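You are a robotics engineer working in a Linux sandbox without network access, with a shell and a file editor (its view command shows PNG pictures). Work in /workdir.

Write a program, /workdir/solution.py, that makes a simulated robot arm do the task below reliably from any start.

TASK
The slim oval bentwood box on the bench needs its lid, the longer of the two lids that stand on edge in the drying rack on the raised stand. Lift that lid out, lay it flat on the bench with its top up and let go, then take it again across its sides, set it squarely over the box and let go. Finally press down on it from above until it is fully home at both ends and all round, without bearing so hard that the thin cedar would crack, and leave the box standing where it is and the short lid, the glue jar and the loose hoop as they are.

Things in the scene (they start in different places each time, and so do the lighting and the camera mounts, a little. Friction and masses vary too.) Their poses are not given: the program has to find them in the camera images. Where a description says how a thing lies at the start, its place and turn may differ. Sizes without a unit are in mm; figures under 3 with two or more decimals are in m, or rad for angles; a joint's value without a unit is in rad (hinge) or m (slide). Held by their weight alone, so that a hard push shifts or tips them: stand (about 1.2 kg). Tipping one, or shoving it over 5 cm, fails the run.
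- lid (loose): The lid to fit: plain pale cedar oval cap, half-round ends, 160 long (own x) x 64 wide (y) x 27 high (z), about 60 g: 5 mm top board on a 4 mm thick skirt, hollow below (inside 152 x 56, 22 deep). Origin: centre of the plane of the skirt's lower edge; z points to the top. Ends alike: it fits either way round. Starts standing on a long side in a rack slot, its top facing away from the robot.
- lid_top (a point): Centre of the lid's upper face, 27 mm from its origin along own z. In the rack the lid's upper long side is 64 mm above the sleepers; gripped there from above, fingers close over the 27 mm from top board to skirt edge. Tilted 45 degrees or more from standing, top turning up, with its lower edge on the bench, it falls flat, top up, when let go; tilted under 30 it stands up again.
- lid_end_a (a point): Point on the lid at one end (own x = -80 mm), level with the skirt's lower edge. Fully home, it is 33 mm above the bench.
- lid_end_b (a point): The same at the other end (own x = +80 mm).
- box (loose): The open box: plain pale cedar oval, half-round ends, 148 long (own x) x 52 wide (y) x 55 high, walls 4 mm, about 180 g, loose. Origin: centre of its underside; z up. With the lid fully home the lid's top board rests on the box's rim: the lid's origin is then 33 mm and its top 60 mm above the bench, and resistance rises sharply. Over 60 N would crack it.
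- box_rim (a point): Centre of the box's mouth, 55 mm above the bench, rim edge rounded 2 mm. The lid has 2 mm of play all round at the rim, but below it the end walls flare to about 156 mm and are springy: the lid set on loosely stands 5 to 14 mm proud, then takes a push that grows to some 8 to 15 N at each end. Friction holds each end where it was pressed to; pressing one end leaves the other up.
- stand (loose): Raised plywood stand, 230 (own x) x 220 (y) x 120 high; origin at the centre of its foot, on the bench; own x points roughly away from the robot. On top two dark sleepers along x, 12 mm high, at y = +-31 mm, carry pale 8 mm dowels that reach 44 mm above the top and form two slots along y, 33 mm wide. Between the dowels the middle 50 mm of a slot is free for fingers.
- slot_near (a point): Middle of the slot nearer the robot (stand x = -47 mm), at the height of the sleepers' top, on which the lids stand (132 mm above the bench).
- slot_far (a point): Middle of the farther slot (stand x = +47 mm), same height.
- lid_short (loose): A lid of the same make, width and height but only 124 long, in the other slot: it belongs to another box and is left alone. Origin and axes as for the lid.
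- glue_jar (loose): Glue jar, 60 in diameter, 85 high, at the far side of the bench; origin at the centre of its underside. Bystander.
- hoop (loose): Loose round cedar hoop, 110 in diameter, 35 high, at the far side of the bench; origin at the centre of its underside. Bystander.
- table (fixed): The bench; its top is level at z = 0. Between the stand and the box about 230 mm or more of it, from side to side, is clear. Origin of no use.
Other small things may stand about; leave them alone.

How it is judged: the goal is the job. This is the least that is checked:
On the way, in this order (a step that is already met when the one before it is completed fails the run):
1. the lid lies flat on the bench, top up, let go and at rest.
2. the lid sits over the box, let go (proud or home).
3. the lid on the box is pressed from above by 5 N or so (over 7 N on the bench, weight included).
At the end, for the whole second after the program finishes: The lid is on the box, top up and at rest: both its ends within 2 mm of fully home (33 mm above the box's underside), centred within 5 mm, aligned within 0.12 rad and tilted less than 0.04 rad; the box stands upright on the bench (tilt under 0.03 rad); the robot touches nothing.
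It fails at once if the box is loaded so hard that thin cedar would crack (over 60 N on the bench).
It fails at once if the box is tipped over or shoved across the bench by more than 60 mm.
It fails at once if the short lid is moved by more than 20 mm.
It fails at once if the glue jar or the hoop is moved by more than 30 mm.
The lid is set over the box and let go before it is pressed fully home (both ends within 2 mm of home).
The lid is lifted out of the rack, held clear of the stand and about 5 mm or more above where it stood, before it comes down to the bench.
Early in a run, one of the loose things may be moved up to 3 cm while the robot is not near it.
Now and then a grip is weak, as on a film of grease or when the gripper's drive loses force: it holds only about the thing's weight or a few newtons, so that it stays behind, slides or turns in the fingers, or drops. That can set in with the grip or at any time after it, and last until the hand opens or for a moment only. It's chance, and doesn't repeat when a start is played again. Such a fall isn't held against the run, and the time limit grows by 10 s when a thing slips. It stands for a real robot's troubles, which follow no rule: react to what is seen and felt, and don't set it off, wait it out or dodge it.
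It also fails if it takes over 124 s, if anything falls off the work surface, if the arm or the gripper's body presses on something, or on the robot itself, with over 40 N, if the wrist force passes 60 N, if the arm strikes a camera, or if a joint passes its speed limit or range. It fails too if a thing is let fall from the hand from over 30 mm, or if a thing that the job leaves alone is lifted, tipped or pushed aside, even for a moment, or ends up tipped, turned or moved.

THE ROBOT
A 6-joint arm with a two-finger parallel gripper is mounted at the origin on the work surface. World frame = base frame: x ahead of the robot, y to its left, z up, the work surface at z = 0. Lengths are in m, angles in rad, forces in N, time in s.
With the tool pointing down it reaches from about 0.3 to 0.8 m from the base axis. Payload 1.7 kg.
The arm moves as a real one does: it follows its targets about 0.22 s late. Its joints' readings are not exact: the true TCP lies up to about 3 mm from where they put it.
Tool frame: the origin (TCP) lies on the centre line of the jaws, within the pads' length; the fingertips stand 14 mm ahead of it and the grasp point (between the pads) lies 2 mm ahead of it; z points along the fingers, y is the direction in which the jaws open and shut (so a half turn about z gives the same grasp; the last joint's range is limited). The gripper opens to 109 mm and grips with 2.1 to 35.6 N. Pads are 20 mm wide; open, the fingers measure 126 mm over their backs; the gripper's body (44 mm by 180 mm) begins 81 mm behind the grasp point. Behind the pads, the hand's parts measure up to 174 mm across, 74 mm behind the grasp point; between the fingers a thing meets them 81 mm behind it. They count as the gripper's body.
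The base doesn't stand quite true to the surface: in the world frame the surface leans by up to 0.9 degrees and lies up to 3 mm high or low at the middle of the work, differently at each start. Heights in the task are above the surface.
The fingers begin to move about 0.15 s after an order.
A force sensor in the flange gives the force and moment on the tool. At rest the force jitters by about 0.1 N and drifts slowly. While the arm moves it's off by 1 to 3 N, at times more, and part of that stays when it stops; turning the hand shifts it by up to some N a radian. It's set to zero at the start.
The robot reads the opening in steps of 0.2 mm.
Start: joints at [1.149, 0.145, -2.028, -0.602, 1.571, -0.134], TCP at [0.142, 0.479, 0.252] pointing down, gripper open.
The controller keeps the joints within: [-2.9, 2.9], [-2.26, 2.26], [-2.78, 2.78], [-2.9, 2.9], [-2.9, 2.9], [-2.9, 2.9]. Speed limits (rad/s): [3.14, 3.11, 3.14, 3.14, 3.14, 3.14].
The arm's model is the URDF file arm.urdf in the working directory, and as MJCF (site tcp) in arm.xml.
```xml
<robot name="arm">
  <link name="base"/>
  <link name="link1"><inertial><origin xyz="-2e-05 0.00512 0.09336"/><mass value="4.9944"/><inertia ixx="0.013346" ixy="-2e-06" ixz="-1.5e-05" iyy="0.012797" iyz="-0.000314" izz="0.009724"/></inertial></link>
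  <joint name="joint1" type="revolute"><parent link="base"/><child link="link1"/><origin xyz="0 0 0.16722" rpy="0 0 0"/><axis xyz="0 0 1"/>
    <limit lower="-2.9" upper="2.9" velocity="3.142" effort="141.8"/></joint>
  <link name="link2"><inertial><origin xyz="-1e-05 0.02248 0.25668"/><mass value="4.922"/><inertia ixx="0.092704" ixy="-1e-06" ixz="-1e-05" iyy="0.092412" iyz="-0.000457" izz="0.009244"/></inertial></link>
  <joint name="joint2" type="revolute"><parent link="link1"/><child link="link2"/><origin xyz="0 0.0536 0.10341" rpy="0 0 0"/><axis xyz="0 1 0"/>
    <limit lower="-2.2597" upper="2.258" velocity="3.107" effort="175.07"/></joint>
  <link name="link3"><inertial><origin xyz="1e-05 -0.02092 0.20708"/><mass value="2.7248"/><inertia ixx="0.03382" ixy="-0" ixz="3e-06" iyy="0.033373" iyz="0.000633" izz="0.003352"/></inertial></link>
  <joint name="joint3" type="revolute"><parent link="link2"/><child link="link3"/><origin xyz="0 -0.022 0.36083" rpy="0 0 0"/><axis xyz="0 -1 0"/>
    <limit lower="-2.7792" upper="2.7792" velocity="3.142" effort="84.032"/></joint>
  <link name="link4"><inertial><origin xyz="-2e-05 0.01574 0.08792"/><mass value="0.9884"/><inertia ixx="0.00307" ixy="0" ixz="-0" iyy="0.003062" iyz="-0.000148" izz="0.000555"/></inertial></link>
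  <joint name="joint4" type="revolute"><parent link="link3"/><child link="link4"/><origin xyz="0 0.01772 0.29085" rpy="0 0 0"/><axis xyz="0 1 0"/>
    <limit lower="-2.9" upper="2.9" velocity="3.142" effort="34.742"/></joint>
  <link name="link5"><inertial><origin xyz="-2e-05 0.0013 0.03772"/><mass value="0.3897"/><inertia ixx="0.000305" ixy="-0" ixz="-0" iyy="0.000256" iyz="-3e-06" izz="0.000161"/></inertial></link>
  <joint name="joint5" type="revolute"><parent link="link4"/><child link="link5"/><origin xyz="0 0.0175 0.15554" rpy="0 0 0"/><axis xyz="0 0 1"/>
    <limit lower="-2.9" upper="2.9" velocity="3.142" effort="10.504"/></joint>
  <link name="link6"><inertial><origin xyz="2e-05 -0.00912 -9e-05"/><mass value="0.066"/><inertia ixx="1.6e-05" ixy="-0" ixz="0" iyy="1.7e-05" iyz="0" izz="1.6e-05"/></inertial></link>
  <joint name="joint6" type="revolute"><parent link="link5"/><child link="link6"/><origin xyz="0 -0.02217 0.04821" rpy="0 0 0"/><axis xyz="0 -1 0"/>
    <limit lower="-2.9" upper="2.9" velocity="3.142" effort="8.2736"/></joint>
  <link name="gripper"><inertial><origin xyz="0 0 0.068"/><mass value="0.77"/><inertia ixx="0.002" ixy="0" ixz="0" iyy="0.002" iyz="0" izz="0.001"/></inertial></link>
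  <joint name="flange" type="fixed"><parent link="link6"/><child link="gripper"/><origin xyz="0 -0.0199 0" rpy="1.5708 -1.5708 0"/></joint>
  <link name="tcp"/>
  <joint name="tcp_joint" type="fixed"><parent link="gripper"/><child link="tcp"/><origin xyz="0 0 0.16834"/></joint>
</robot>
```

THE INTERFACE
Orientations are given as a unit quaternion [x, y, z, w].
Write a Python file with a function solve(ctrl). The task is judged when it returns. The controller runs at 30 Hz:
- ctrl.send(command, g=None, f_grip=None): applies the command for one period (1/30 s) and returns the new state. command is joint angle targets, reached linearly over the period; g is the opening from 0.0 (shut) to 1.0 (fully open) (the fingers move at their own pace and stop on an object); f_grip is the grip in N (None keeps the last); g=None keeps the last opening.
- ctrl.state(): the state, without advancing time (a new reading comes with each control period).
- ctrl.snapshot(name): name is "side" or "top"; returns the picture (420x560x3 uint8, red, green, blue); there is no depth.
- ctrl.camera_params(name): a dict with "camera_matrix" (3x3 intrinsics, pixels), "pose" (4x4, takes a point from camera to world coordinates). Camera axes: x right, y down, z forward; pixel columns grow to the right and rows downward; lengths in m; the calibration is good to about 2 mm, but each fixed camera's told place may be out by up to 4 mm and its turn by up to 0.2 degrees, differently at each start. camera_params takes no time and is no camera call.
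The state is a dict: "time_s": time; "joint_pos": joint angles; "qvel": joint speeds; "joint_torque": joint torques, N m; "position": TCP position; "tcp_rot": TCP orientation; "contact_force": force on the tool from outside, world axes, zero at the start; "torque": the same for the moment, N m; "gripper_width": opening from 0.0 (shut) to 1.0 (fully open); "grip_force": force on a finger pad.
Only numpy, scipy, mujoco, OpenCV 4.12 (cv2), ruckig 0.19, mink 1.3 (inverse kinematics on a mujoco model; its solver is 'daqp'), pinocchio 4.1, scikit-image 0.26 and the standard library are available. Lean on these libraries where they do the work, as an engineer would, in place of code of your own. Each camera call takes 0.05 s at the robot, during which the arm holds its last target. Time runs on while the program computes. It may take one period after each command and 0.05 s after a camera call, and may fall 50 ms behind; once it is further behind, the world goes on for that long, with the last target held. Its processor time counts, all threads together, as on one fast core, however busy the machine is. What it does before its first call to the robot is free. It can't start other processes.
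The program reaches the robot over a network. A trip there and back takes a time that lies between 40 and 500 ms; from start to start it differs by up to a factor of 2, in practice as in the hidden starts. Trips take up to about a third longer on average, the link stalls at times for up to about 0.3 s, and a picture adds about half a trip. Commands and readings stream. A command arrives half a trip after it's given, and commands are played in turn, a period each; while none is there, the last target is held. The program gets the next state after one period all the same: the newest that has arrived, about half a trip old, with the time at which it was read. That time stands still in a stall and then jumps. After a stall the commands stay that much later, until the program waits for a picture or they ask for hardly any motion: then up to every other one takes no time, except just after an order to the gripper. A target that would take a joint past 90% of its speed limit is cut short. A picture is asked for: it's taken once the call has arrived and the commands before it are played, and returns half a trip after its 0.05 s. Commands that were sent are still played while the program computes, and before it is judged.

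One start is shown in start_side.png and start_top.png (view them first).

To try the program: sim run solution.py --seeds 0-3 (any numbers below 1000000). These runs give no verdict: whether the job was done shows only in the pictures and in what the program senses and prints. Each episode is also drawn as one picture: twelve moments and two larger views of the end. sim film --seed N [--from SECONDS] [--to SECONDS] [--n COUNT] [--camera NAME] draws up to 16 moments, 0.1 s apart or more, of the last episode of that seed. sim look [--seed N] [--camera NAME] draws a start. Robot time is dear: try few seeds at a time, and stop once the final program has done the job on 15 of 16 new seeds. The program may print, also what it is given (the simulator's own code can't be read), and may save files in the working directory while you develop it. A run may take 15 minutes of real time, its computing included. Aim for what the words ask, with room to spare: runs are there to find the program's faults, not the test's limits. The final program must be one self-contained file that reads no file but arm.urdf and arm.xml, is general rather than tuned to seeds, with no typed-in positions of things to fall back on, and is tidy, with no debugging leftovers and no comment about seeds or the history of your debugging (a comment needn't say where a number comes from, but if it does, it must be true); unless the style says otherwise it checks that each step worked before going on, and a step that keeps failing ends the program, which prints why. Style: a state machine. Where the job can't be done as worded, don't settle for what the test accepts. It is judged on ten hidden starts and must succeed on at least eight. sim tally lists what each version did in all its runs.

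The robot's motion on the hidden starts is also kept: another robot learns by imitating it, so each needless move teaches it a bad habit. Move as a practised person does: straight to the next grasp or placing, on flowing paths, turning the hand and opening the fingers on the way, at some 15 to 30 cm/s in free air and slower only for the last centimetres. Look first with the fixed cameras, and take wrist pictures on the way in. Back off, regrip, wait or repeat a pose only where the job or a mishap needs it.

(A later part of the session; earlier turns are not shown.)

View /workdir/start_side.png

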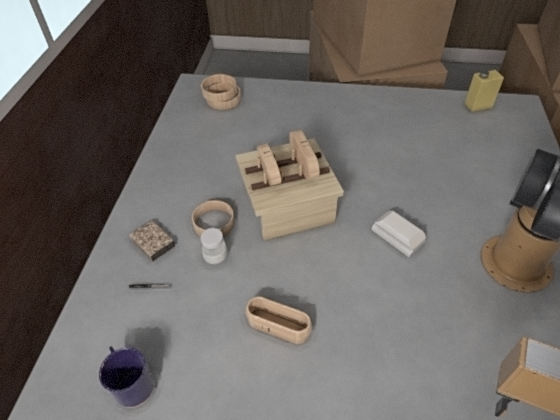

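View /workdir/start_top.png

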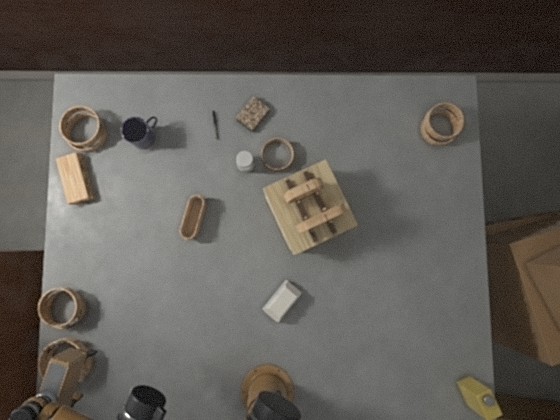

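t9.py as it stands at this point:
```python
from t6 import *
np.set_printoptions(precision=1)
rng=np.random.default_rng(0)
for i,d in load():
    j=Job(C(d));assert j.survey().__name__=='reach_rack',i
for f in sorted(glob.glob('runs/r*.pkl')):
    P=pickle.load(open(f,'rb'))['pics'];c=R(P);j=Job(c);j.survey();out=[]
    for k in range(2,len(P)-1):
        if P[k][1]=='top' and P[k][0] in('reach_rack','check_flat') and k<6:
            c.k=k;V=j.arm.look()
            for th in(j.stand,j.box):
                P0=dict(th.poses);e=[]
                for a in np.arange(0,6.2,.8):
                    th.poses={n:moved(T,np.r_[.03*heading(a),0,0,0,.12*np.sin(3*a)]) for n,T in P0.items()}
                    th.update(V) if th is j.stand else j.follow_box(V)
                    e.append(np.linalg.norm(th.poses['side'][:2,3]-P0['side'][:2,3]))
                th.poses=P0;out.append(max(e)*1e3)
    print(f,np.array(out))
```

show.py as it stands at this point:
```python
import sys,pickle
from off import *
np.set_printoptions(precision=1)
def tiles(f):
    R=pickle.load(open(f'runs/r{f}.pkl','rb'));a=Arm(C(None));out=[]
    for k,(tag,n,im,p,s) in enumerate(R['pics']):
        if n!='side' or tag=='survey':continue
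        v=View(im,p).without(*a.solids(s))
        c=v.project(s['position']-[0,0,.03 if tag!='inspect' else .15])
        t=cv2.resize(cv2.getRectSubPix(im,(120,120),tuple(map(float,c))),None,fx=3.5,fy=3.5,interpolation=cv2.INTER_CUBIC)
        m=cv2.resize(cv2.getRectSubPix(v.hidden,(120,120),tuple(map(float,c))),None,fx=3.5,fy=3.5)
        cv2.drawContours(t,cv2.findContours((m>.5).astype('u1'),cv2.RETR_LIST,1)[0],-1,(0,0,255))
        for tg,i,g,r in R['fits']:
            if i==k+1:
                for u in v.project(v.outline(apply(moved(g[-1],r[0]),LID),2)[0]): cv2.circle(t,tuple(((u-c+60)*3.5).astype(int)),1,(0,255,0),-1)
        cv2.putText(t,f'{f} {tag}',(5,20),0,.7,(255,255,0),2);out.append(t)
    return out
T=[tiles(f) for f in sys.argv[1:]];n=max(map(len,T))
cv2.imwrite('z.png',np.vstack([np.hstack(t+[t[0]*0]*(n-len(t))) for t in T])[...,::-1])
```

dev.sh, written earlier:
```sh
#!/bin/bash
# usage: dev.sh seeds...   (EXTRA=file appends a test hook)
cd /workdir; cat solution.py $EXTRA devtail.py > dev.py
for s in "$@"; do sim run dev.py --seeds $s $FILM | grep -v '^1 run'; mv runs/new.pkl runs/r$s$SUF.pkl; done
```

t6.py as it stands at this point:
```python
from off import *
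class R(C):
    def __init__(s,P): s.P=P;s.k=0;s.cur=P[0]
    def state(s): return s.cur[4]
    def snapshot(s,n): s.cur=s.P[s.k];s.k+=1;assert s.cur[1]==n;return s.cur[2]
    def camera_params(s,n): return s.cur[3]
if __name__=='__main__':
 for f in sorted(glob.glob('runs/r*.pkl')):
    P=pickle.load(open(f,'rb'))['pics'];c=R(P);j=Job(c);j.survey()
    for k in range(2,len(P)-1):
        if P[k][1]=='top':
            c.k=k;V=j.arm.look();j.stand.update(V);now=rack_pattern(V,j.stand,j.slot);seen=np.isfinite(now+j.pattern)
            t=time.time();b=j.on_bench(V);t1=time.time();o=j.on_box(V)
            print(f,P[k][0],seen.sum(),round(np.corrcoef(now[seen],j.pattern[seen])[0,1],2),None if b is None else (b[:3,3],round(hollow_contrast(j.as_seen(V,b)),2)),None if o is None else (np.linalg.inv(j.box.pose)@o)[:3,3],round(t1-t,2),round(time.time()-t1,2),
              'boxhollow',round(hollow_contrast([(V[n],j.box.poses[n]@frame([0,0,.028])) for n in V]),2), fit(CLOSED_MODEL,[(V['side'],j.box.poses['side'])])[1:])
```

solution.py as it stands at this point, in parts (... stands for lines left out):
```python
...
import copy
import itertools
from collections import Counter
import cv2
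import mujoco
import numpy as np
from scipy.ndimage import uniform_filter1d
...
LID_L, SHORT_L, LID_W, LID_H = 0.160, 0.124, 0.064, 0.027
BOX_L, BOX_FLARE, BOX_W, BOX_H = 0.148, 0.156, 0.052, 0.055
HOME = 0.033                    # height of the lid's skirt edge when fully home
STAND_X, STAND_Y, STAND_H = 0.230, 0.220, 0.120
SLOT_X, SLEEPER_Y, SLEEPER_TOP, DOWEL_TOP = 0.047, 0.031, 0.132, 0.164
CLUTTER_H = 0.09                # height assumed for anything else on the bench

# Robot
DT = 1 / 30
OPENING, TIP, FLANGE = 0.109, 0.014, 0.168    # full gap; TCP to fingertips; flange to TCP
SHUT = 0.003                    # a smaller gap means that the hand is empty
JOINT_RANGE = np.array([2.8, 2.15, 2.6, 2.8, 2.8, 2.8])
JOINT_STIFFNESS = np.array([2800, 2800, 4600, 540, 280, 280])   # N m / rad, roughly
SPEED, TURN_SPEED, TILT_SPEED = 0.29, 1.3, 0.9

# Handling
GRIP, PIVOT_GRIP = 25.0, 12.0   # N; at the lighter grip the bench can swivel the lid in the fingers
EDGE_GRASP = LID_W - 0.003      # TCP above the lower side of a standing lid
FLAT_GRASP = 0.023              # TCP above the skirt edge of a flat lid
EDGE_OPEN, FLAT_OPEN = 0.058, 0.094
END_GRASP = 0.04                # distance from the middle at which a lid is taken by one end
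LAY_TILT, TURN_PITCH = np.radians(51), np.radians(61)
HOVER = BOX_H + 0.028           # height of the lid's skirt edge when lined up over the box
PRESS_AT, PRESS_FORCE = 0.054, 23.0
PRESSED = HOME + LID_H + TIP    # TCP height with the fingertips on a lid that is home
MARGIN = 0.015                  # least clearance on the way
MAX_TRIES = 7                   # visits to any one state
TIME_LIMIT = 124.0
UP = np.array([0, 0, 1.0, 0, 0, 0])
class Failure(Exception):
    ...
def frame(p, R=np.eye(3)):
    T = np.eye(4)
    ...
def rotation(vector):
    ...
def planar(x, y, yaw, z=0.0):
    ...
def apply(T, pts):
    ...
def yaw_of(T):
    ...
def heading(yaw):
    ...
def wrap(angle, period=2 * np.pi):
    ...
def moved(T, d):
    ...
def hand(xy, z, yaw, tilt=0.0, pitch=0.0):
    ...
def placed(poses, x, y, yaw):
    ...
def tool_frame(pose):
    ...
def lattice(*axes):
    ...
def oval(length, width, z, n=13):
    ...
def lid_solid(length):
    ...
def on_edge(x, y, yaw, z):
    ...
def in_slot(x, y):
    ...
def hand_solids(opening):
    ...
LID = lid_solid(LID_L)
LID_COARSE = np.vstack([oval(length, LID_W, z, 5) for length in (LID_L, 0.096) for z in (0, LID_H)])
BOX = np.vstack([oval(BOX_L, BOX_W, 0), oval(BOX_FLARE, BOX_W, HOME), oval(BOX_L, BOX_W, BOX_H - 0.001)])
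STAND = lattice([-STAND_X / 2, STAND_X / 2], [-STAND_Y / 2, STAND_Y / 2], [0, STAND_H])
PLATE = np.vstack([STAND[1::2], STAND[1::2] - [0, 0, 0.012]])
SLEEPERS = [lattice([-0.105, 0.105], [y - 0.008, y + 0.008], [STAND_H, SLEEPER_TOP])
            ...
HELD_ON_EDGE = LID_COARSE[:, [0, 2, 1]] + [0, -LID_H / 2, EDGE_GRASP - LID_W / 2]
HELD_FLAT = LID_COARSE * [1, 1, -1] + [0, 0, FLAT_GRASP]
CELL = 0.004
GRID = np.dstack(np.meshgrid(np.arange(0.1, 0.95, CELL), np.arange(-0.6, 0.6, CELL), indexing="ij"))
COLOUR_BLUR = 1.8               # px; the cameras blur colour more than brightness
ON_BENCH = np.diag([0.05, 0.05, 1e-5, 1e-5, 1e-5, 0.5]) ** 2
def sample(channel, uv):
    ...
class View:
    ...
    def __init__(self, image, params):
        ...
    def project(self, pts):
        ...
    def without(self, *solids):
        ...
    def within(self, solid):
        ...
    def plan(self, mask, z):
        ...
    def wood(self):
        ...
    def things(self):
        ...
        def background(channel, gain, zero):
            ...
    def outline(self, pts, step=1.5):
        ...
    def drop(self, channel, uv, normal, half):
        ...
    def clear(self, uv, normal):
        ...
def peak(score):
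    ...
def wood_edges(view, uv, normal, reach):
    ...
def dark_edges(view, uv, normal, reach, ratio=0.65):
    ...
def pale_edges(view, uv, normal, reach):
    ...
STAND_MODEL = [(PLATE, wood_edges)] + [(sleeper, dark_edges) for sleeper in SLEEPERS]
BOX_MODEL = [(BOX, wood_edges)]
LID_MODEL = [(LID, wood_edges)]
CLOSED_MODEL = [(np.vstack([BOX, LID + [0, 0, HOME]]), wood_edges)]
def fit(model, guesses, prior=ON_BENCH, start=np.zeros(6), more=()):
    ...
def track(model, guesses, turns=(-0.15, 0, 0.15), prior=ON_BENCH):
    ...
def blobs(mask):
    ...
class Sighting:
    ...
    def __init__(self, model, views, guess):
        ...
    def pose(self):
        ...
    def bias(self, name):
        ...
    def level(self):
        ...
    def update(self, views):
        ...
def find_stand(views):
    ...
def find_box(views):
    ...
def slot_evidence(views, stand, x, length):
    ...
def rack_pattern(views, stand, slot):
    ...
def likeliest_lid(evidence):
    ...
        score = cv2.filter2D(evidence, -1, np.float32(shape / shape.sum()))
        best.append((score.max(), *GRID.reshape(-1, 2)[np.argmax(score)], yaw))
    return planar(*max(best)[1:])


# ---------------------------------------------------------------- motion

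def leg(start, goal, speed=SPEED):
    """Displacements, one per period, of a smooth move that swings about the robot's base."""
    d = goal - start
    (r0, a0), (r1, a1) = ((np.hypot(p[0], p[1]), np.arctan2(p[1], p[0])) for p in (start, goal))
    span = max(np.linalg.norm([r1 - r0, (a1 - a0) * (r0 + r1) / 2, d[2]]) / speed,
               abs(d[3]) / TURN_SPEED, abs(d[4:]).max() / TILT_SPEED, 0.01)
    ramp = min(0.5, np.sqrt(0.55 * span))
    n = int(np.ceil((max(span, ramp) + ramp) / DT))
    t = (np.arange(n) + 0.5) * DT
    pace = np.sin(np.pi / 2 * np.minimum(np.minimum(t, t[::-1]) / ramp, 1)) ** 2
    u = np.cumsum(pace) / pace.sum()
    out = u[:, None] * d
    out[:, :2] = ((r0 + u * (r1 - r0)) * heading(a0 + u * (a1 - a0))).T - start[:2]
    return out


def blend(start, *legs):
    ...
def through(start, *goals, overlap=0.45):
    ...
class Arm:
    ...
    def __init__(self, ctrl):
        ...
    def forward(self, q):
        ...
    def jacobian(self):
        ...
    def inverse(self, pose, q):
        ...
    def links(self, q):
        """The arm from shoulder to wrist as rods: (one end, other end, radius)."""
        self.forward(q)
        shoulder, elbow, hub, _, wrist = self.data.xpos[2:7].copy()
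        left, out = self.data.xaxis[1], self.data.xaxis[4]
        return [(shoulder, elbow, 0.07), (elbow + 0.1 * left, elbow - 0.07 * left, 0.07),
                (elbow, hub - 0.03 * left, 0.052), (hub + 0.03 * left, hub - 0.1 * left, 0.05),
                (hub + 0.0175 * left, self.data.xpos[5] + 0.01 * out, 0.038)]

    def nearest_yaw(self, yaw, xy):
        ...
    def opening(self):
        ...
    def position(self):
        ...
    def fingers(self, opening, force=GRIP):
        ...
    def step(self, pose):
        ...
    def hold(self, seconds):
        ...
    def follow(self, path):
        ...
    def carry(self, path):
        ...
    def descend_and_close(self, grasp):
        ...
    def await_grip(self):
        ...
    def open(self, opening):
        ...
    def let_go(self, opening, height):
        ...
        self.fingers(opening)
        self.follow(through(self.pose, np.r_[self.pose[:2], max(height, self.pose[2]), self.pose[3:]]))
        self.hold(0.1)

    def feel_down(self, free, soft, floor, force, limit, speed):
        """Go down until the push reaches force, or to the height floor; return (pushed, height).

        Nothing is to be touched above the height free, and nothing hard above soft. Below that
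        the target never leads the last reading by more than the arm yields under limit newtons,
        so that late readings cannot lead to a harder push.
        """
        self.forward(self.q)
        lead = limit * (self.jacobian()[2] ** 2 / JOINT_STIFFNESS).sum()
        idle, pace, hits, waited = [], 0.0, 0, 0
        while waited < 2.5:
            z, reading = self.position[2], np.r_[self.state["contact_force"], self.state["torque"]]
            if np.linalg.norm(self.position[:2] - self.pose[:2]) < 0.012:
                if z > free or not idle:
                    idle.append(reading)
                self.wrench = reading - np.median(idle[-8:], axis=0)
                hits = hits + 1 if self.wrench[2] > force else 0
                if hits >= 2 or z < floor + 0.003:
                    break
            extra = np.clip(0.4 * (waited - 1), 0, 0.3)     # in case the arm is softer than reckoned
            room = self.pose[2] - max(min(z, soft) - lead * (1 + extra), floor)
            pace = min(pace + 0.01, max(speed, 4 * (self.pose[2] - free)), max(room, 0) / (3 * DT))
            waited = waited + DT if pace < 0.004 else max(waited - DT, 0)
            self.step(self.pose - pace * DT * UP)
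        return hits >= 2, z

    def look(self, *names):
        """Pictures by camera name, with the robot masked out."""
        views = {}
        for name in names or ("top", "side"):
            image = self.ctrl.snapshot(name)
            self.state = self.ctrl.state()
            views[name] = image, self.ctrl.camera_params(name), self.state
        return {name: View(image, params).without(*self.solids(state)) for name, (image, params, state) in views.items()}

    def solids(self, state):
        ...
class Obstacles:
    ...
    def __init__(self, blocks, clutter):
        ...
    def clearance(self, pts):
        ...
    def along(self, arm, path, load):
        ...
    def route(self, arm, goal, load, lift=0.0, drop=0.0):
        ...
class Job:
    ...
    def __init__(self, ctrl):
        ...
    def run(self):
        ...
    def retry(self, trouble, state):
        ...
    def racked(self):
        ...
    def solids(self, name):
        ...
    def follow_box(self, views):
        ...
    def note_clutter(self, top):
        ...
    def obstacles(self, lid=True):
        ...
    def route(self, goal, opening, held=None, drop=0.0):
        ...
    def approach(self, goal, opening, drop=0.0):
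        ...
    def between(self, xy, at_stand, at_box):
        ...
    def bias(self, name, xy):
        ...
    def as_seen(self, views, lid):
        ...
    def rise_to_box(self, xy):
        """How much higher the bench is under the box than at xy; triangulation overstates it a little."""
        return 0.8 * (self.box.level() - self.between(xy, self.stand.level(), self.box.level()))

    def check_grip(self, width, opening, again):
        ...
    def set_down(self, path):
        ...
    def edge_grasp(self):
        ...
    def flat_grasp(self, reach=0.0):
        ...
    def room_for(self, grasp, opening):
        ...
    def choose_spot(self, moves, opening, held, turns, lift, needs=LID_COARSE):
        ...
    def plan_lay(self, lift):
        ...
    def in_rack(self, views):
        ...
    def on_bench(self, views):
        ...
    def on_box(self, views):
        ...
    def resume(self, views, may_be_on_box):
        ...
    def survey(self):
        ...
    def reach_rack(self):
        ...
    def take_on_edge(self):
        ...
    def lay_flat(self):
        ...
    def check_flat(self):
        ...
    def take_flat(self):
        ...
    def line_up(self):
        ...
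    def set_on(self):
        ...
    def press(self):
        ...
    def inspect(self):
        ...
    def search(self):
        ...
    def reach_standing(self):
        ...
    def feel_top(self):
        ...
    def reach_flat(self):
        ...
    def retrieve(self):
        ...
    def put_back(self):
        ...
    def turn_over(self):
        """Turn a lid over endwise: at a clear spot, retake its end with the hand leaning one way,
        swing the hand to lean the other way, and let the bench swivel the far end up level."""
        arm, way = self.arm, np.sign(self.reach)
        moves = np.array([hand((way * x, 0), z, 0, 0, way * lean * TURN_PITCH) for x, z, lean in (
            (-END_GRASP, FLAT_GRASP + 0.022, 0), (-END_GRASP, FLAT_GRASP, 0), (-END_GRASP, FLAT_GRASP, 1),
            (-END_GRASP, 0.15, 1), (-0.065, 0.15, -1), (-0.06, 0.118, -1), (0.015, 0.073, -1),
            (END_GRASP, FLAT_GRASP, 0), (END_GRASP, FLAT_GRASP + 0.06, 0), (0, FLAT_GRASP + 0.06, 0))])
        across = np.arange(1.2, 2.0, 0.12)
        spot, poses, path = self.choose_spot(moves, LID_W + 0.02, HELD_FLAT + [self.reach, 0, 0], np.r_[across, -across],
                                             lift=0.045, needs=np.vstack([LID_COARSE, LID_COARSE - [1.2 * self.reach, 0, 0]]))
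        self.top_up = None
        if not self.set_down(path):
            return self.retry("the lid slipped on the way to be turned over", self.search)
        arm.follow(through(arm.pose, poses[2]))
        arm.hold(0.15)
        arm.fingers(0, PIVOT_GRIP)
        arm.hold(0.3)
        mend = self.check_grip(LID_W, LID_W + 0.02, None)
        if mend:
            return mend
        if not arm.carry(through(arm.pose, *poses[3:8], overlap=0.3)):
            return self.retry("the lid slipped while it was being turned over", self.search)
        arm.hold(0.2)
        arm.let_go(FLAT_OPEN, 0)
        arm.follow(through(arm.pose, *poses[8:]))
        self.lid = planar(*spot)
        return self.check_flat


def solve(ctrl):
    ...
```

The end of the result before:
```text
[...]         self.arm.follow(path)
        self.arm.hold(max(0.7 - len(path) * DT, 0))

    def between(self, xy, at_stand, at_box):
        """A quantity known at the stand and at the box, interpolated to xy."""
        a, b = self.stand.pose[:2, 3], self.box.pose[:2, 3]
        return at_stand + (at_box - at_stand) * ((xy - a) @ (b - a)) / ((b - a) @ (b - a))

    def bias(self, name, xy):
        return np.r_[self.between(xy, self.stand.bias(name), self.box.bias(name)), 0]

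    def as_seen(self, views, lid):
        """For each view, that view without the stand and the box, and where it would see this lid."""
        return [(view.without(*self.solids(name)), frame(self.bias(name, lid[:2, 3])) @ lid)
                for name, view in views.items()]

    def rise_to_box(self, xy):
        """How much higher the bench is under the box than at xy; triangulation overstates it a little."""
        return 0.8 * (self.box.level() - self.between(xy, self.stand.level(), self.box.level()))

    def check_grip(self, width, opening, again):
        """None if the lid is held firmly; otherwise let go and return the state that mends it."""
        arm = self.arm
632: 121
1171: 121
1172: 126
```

```bash
cd /workdir; python - <<'E'
s=open('solution.py').read()
def rep(a,b):
    global s
    assert s.count(a)==1,(s.count(a),a); s=s.replace(a,b)
rep('''            if np.linalg.norm(self.position[:2] - self.pose[:2]) < 0.012:
                if z > free or not idle:
                    idle.append(reading)
''','''            if z > free:
                idle.append(reading)
            if idle:    # earlier readings may still stem from the contact before
''')
rep('''        Nothing is to be touched above the height free, and nothing hard above soft. Below that
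        the target never leads the last reading by more than the arm yields under limit newtons,
        so that late readings cannot lead to a harder push.
''','''        The move starts above the height free, down to which nothing is touched; nothing hard is
        expected above soft. Below that the target leads the last reading only by what the arm
        yields under limit newtons, so that late readings do not make for a harder push.
''')
rep("shoulder, elbow, hub, _, wrist = self.data.xpos[2:7].copy()","shoulder, elbow, hub, wrist = self.data.xpos[2:6].copy()")
rep("self.data.xpos[5] + 0.01 * out","wrist + 0.01 * out")
rep("def leg(start, goal, speed=SPEED):","def leg(start, goal):");rep("d[2]]) / speed,","d[2]]) / SPEED,")
rep("JOINT_RANGE = np.array([2.8, 2.15, 2.6, 2.8, 2.8, 2.8])","JOINT_RANGE = np.array([2.8, 2.15, 2.6, 2.8, 2.8, 2.8])         # inside the joints' limits")
rep("SPEED, TURN_SPEED, TILT_SPEED = 0.29, 1.3, 0.9","SPEED, TURN_SPEED, TILT_SPEED = 0.29, 1.3, 0.9                  # m/s, rad/s, rad/s")
rep("at xy; triangulation overstates it a little.","at xy, discounted for the cameras' errors.")
rep('''        views = {}
        for name in names or ("top", "side"):
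            image = self.ctrl.snapshot(name)
            self.state = self.ctrl.state()
            views[name] = image, self.ctrl.camera_params(name), self.state
        return {name: View(image, params).without(*self.solids(state)) for name, (image, params, state) in views.items()}
''','''        shots = []
        for name in names or ("top", "side"):
            image = self.ctrl.snapshot(name)
            self.state = self.ctrl.state()
            shots.append((name, image, self.state))
        return {name: View(image, self.ctrl.camera_params(name)).without(*self.solids(state))
                for name, image, state in shots}
''')
rep('''        spot, poses, path = self.choose_spot(moves, LID_W + 0.02, HELD_FLAT + [self.reach, 0, 0], np.r_[across, -across],
                                             lift=0.045, needs=np.vstack([LID_COARSE, LID_COARSE - [1.2 * self.reach, 0, 0]]))
''','''        sweep = np.vstack([LID_COARSE, LID_COARSE - [1.2 * self.reach, 0, 0]])
        spot, poses, path = self.choose_spot(moves, LID_W + 0.02, HELD_FLAT + [self.reach, 0, 0],
                                             np.r_[across, -across], lift=0.045, needs=sweep)
''')
rep('''        moves = np.array([hand((way * x, 0), z, 0, 0, way * lean * TURN_PITCH) for x, z, lean in (
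            (-END_GRASP, FLAT_GRASP + 0.022, 0), (-END_GRASP, FLAT_GRASP, 0), (-END_GRASP, FLAT_GRASP, 1),
            (-END_GRASP, 0.15, 1), (-0.065, 0.15, -1), (-0.06, 0.118, -1), (0.015, 0.073, -1),
            (END_GRASP, FLAT_GRASP, 0), (END_GRASP, FLAT_GRASP + 0.06, 0), (0, FLAT_GRASP + 0.06, 0))])
''','''        moves = np.array([hand((way * x, 0), z, 0, 0, way * lean * TURN_PITCH) for x, z, lean in (
            (-END_GRASP, FLAT_GRASP + 0.022, 0), (-END_GRASP, FLAT_GRASP, 0),       # set down
            (-END_GRASP, FLAT_GRASP, 1),                                            # lean and retake
            (-END_GRASP, 0.15, 1), (-0.065, 0.15, -1),                              # lift and swing
            (-0.06, 0.118, -1), (0.015, 0.073, -1), (END_GRASP, FLAT_GRASP, 0),     # lower about the far end
            (END_GRASP, FLAT_GRASP + 0.06, 0), (0, FLAT_GRASP + 0.06, 0))])         # rise over the middle
''')
open('solution.py','w').write(s)
E
python t9.py | head -2; sim run solution.py --seeds 100-103
```

```text
0.7 s: the stand or the box is not to be seen
seed 100: ran (29.01 s, 0.15 s of it while the program computed)
  peaks (forces smoothed over 0.04 s; joint_speed as a share of its limit): {'wrist_N': 30.41, 'joint_speed': 0.51}
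  printed:
    27.6 s: the lid is home
seed 101: ran (32.43 s, 0.12 s of it while the program computed)
  peaks (forces smoothed over 0.04 s; joint_speed as a share of its limit): {'wrist_N': 31.54, 'joint_speed': 0.63}
  printed:
    31.0 s: the lid is home
seed 102: ran (30.99 s, 0.15 s of it while the program computed)
  peaks (forces smoothed over 0.04 s; joint_speed as a share of its limit): {'wrist_N': 31.25, 'joint_speed': 0.7}
  printed:
    29.6 s: the lid is home
seed 103: ran (57.85 s, 0.44 s of it while the program computed)
  peaks (forces smoothed over 0.04 s; joint_speed as a share of its limit): {'wrist_N': 31.44, 'joint_speed': 0.51}
  printed:
    9.8 s: the lid slipped on the way to the bench
    39.6 s: the box does not look closed
    56.4 s: the lid is home
seed 100 drawn, picture: /workdir/pics/film_80_100.png
seed 101 drawn, picture: /workdir/pics/film_80_101.png
seed 102 drawn, picture: /workdir/pics/film_80_102.png
seed 103 drawn, picture: /workdir/pics/film_80_103.png
4 run
Traceback (most recent call last):
  File "/workdir/t9.py", line 12, in <module>
    P0=dict(th.poses);e=[]
            ^^^^^^^^
AttributeError: 'NoneType' object has no attribute 'poses'
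```

View /workdir/pics/film_80_103.png

```bash
cd /workdir; sed -i 's/def camera_params(s,n): return s.cur\[3\]/def camera_params(s,n): return next(p[3] for p in s.P if p[1]==n)/' t6.py; python t9.py | head -2; sim film --seed 103 --from 8 --to 14 --n 8; ./dev.sh 103; python show.py 103
```

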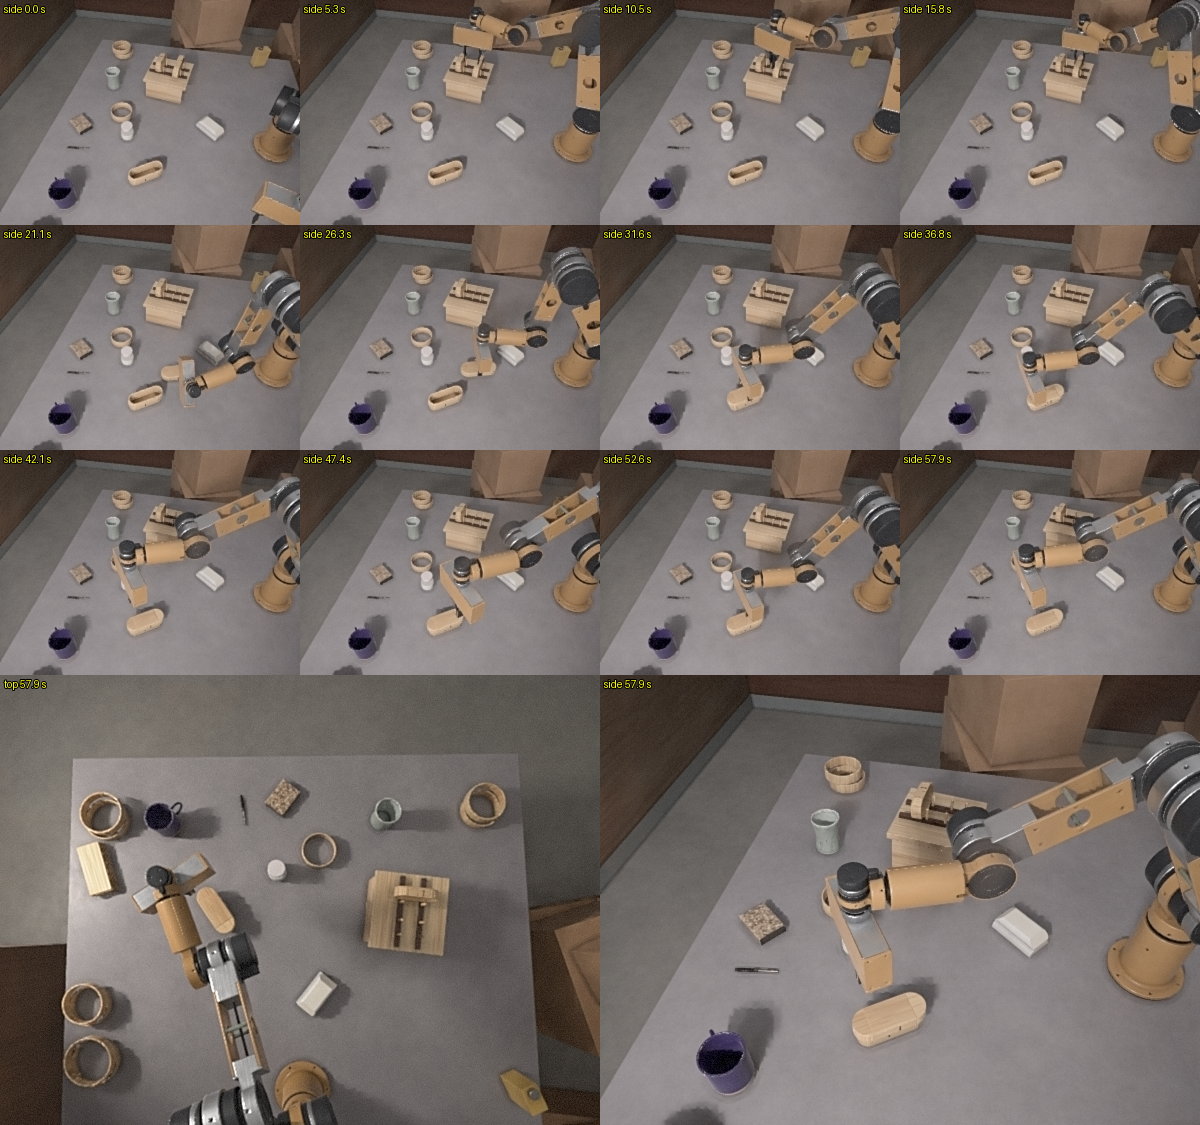

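```text
runs/r0.pkl [1.3 1.  0.6 0.5]
runs/r0m.pkl [1.3 1.  0.6 0.4]
picture: /workdir/pics/part_1_103.png
seed 103: ran (51.73 s, 0.42 s of it while the program computed)
  peaks (forces smoothed over 0.04 s; joint_speed as a share of its limit): {'wrist_N': 31.27, 'joint_speed': 0.51}
  printed:
    33.3 s: the box does not look closed
    50.1 s: the lid is home
    0.0 survey
    1.1 reach_rack
      fit stand d=[ 0.5  0.4 -0.   0.  -0.   0.4] 0.52 339
      fit box d=[ 0.1 -0.2  0.   0.  -0.  -0. ] 0.90 176
    6.9 take_on_edge
    8.5 lay_flat
      feel free=54.9 floor=36.9 -> True 49.2 in 1.9s w=[-0.87  0.35  4.01 -0.71 -0.23 -0.11]
    15.4 check_flat
      fit lid d=[-3.8 -6.4 -0.  -0.   0.   0.7] 0.74 95
      fit box d=[-0.5  0.2 -0.   0.  -0.   0. ] 0.81 158
    16.7 take_flat
      fit lid d=[ 0.6  3.9  0.  -0.   0.  -0.1] 0.77 56
    19.0 line_up
      fit lid d=[-0.4 -1.7  0.   0.  -0.  -0.1] 0.92 61
    21.7 set_on
      feel free=81.6 floor=66.6 -> False 69.4 in 1.9s w=[-0.19  0.28 -0.17  0.06 -0.04  0.  ]
    24.4 press
      feel free=94.0 floor=54.0 -> True 73.5 in 2.8s w=[-4.55 -1.4  23.45 -0.14  0.72  0.06]
      feel free=87.5 floor=47.5 -> True 74.4 in 2.1s w=[-4.64 -1.33 25.76 -0.47  0.98 -0.  ]
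    32.6 inspect
      fit stand d=[ 1.6 -0.5  0.   0.   0.  -0.2] 0.65 83
    33.3 search
      fit stand d=[ 0.4  0.8  0.  -0.  -0.  -0. ] 0.62 373
      fit lid d=[0. 0. 0. 0. 0. 0.] 0.00 0
      fit lid d=[0. 0. 0. 0. 0. 0.] 0.00 0
      fit stand d=[-0.2  0.1  0.  -0.  -0.   0.1] 0.64 500
      fit lid d=[0. 0. 0. 0. 0. 0.] 0.00 0
      fit lid d=[0. 0. 0. 0. 0. 0.] 0.00 0
      fit box d=[ 3.  -0.2 -0.  -0.   0.  -1.3] 0.39 76
      fit lid d=[  1.1  -0.1 -11.4  -0.9   0.1   0.3] 0.74 154
    41.3 press
      feel free=94.0 floor=54.0 -> True 73.3 in 2.8s w=[-4.89 -1.44 24.36 -0.37  0.92  0.02]
      feel free=87.3 floor=47.3 -> True 74.4 in 2.2s w=[-4.26 -2.89 26.17 -0.51  0.98 -0.05]
    49.5 inspect
      fit stand d=[ 3.6 -1.7  0.   0.   0.   0. ] 0.70 90
seed 103 drawn, picture: /workdir/pics/film_81_103.png
```

View /workdir/z.png

```bash
cd /workdir; cat > t10.py <<'E'
from t6 import *
np.set_printoptions(precision=2)
for f in sorted(glob.glob('runs/r*.pkl')):
    Rr=pickle.load(open(f,'rb'));P=Rr['pics'];a=Arm(C(None));B=Rr['box']['side'];o=[]
    for t,n,im,p,s in [P[1]]+[x for x in P if x[0]=='inspect' and x[1]=='side'][:1]:
        v=View(im,p).without(*a.solids(s))
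        for M in(BOX_MODEL,CLOSED_MODEL):
            d,sh,m=fit(M,[(v,B)]);T=moved(B,d);pts,nn=v.outline(apply(T,M[0][0]));uv=v.project(pts);e,ok=wood_edges(v,uv,nn,2);c=v.clear(uv,nn)
            o.append(np.array([sh,(ok&c&(abs(e)<1.4)).sum()/c.sum(),np.median(e[ok&c])]))
    print(f,*o)
E
python t10.py
```

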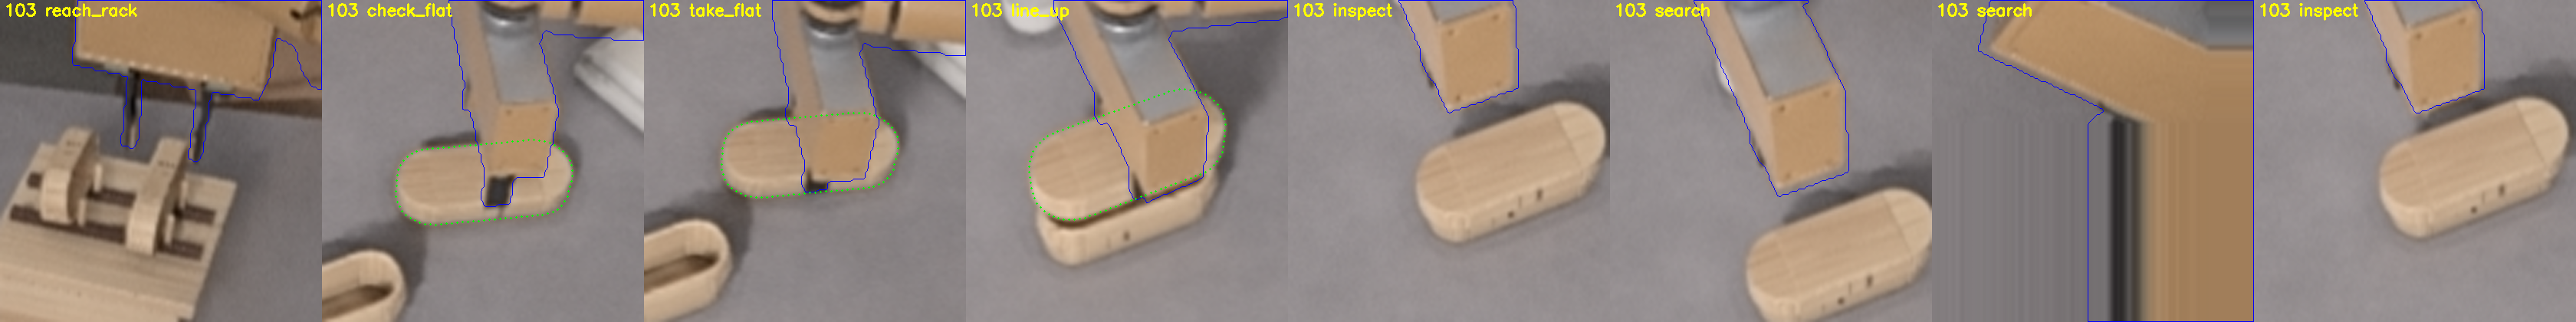

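```text
runs/r0.pkl [ 1.    1.   -0.06] [ 0.49  0.53 -0.53] [0.53 0.55 0.4 ] [ 1.    1.   -0.04]
runs/r0m.pkl [ 1.    1.   -0.06] [ 0.49  0.53 -0.53] [0.53 0.55 0.4 ] [ 1.    1.   -0.04]
runs/r103.pkl [0.9  1.   0.42] [ 0.47  0.55 -1.13] [0.5  0.52 0.11] [0.65 0.79 0.55]
runs/r10f.pkl [ 1.    1.   -0.15] [ 0.56  0.62 -0.42] [0.5  0.59 0.94] [ 1.    1.   -0.05]
runs/r11c.pkl [1.  1.  0.1] [ 0.51  0.66 -0.5 ] [0.42 0.62 0.64] [1.   1.   0.17]
runs/r12d.pkl [1.  1.  0.1] [ 0.48  0.54 -0.39] [0.5  0.52 0.15] [1.  1.  0.2]
runs/r13o.pkl [1.   1.   0.12] [ 0.48  0.54 -0.58] [0.5  0.5  0.08] [0.99 1.   0.32]
runs/r15o.pkl [ 1.    1.   -0.03] [ 0.51  0.6  -0.44] [0.38 0.71 1.07] [ 1.   1.  -0.1]
runs/r16.pkl [ 1.    1.   -0.19] [ 0.39  0.52 -0.83] [0.55 0.72 0.21] [0.93 1.   0.16]
runs/r18.pkl [ 1.    1.   -0.16] [ 0.46  0.55 -0.66] [0.53 0.64 0.23] [0.83 0.9  0.12]
runs/r3d.pkl [1.   1.   0.24] [ 0.47  0.51 -0.36] [0.46 0.51 0.09] [0.94 1.   0.43]
runs/r4d.pkl [ 1.  1. -0.] [ 0.51  0.57 -0.77] [0.52 0.54 0.88] [1.   1.   0.04]
runs/r5d.pkl [0.97 1.   0.12] [ 0.44  0.58 -0.64] [0.49 0.53 0.15] [0.96 1.   0.18]
runs/r6d.pkl [1.   1.   0.16] [ 0.53  0.65 -0.84] [0.52 0.56 0.34] [1.   1.   0.21]
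runs/r8.pkl [ 0.92  1.   -0.27] [ 0.39  0.51 -0.77]
```

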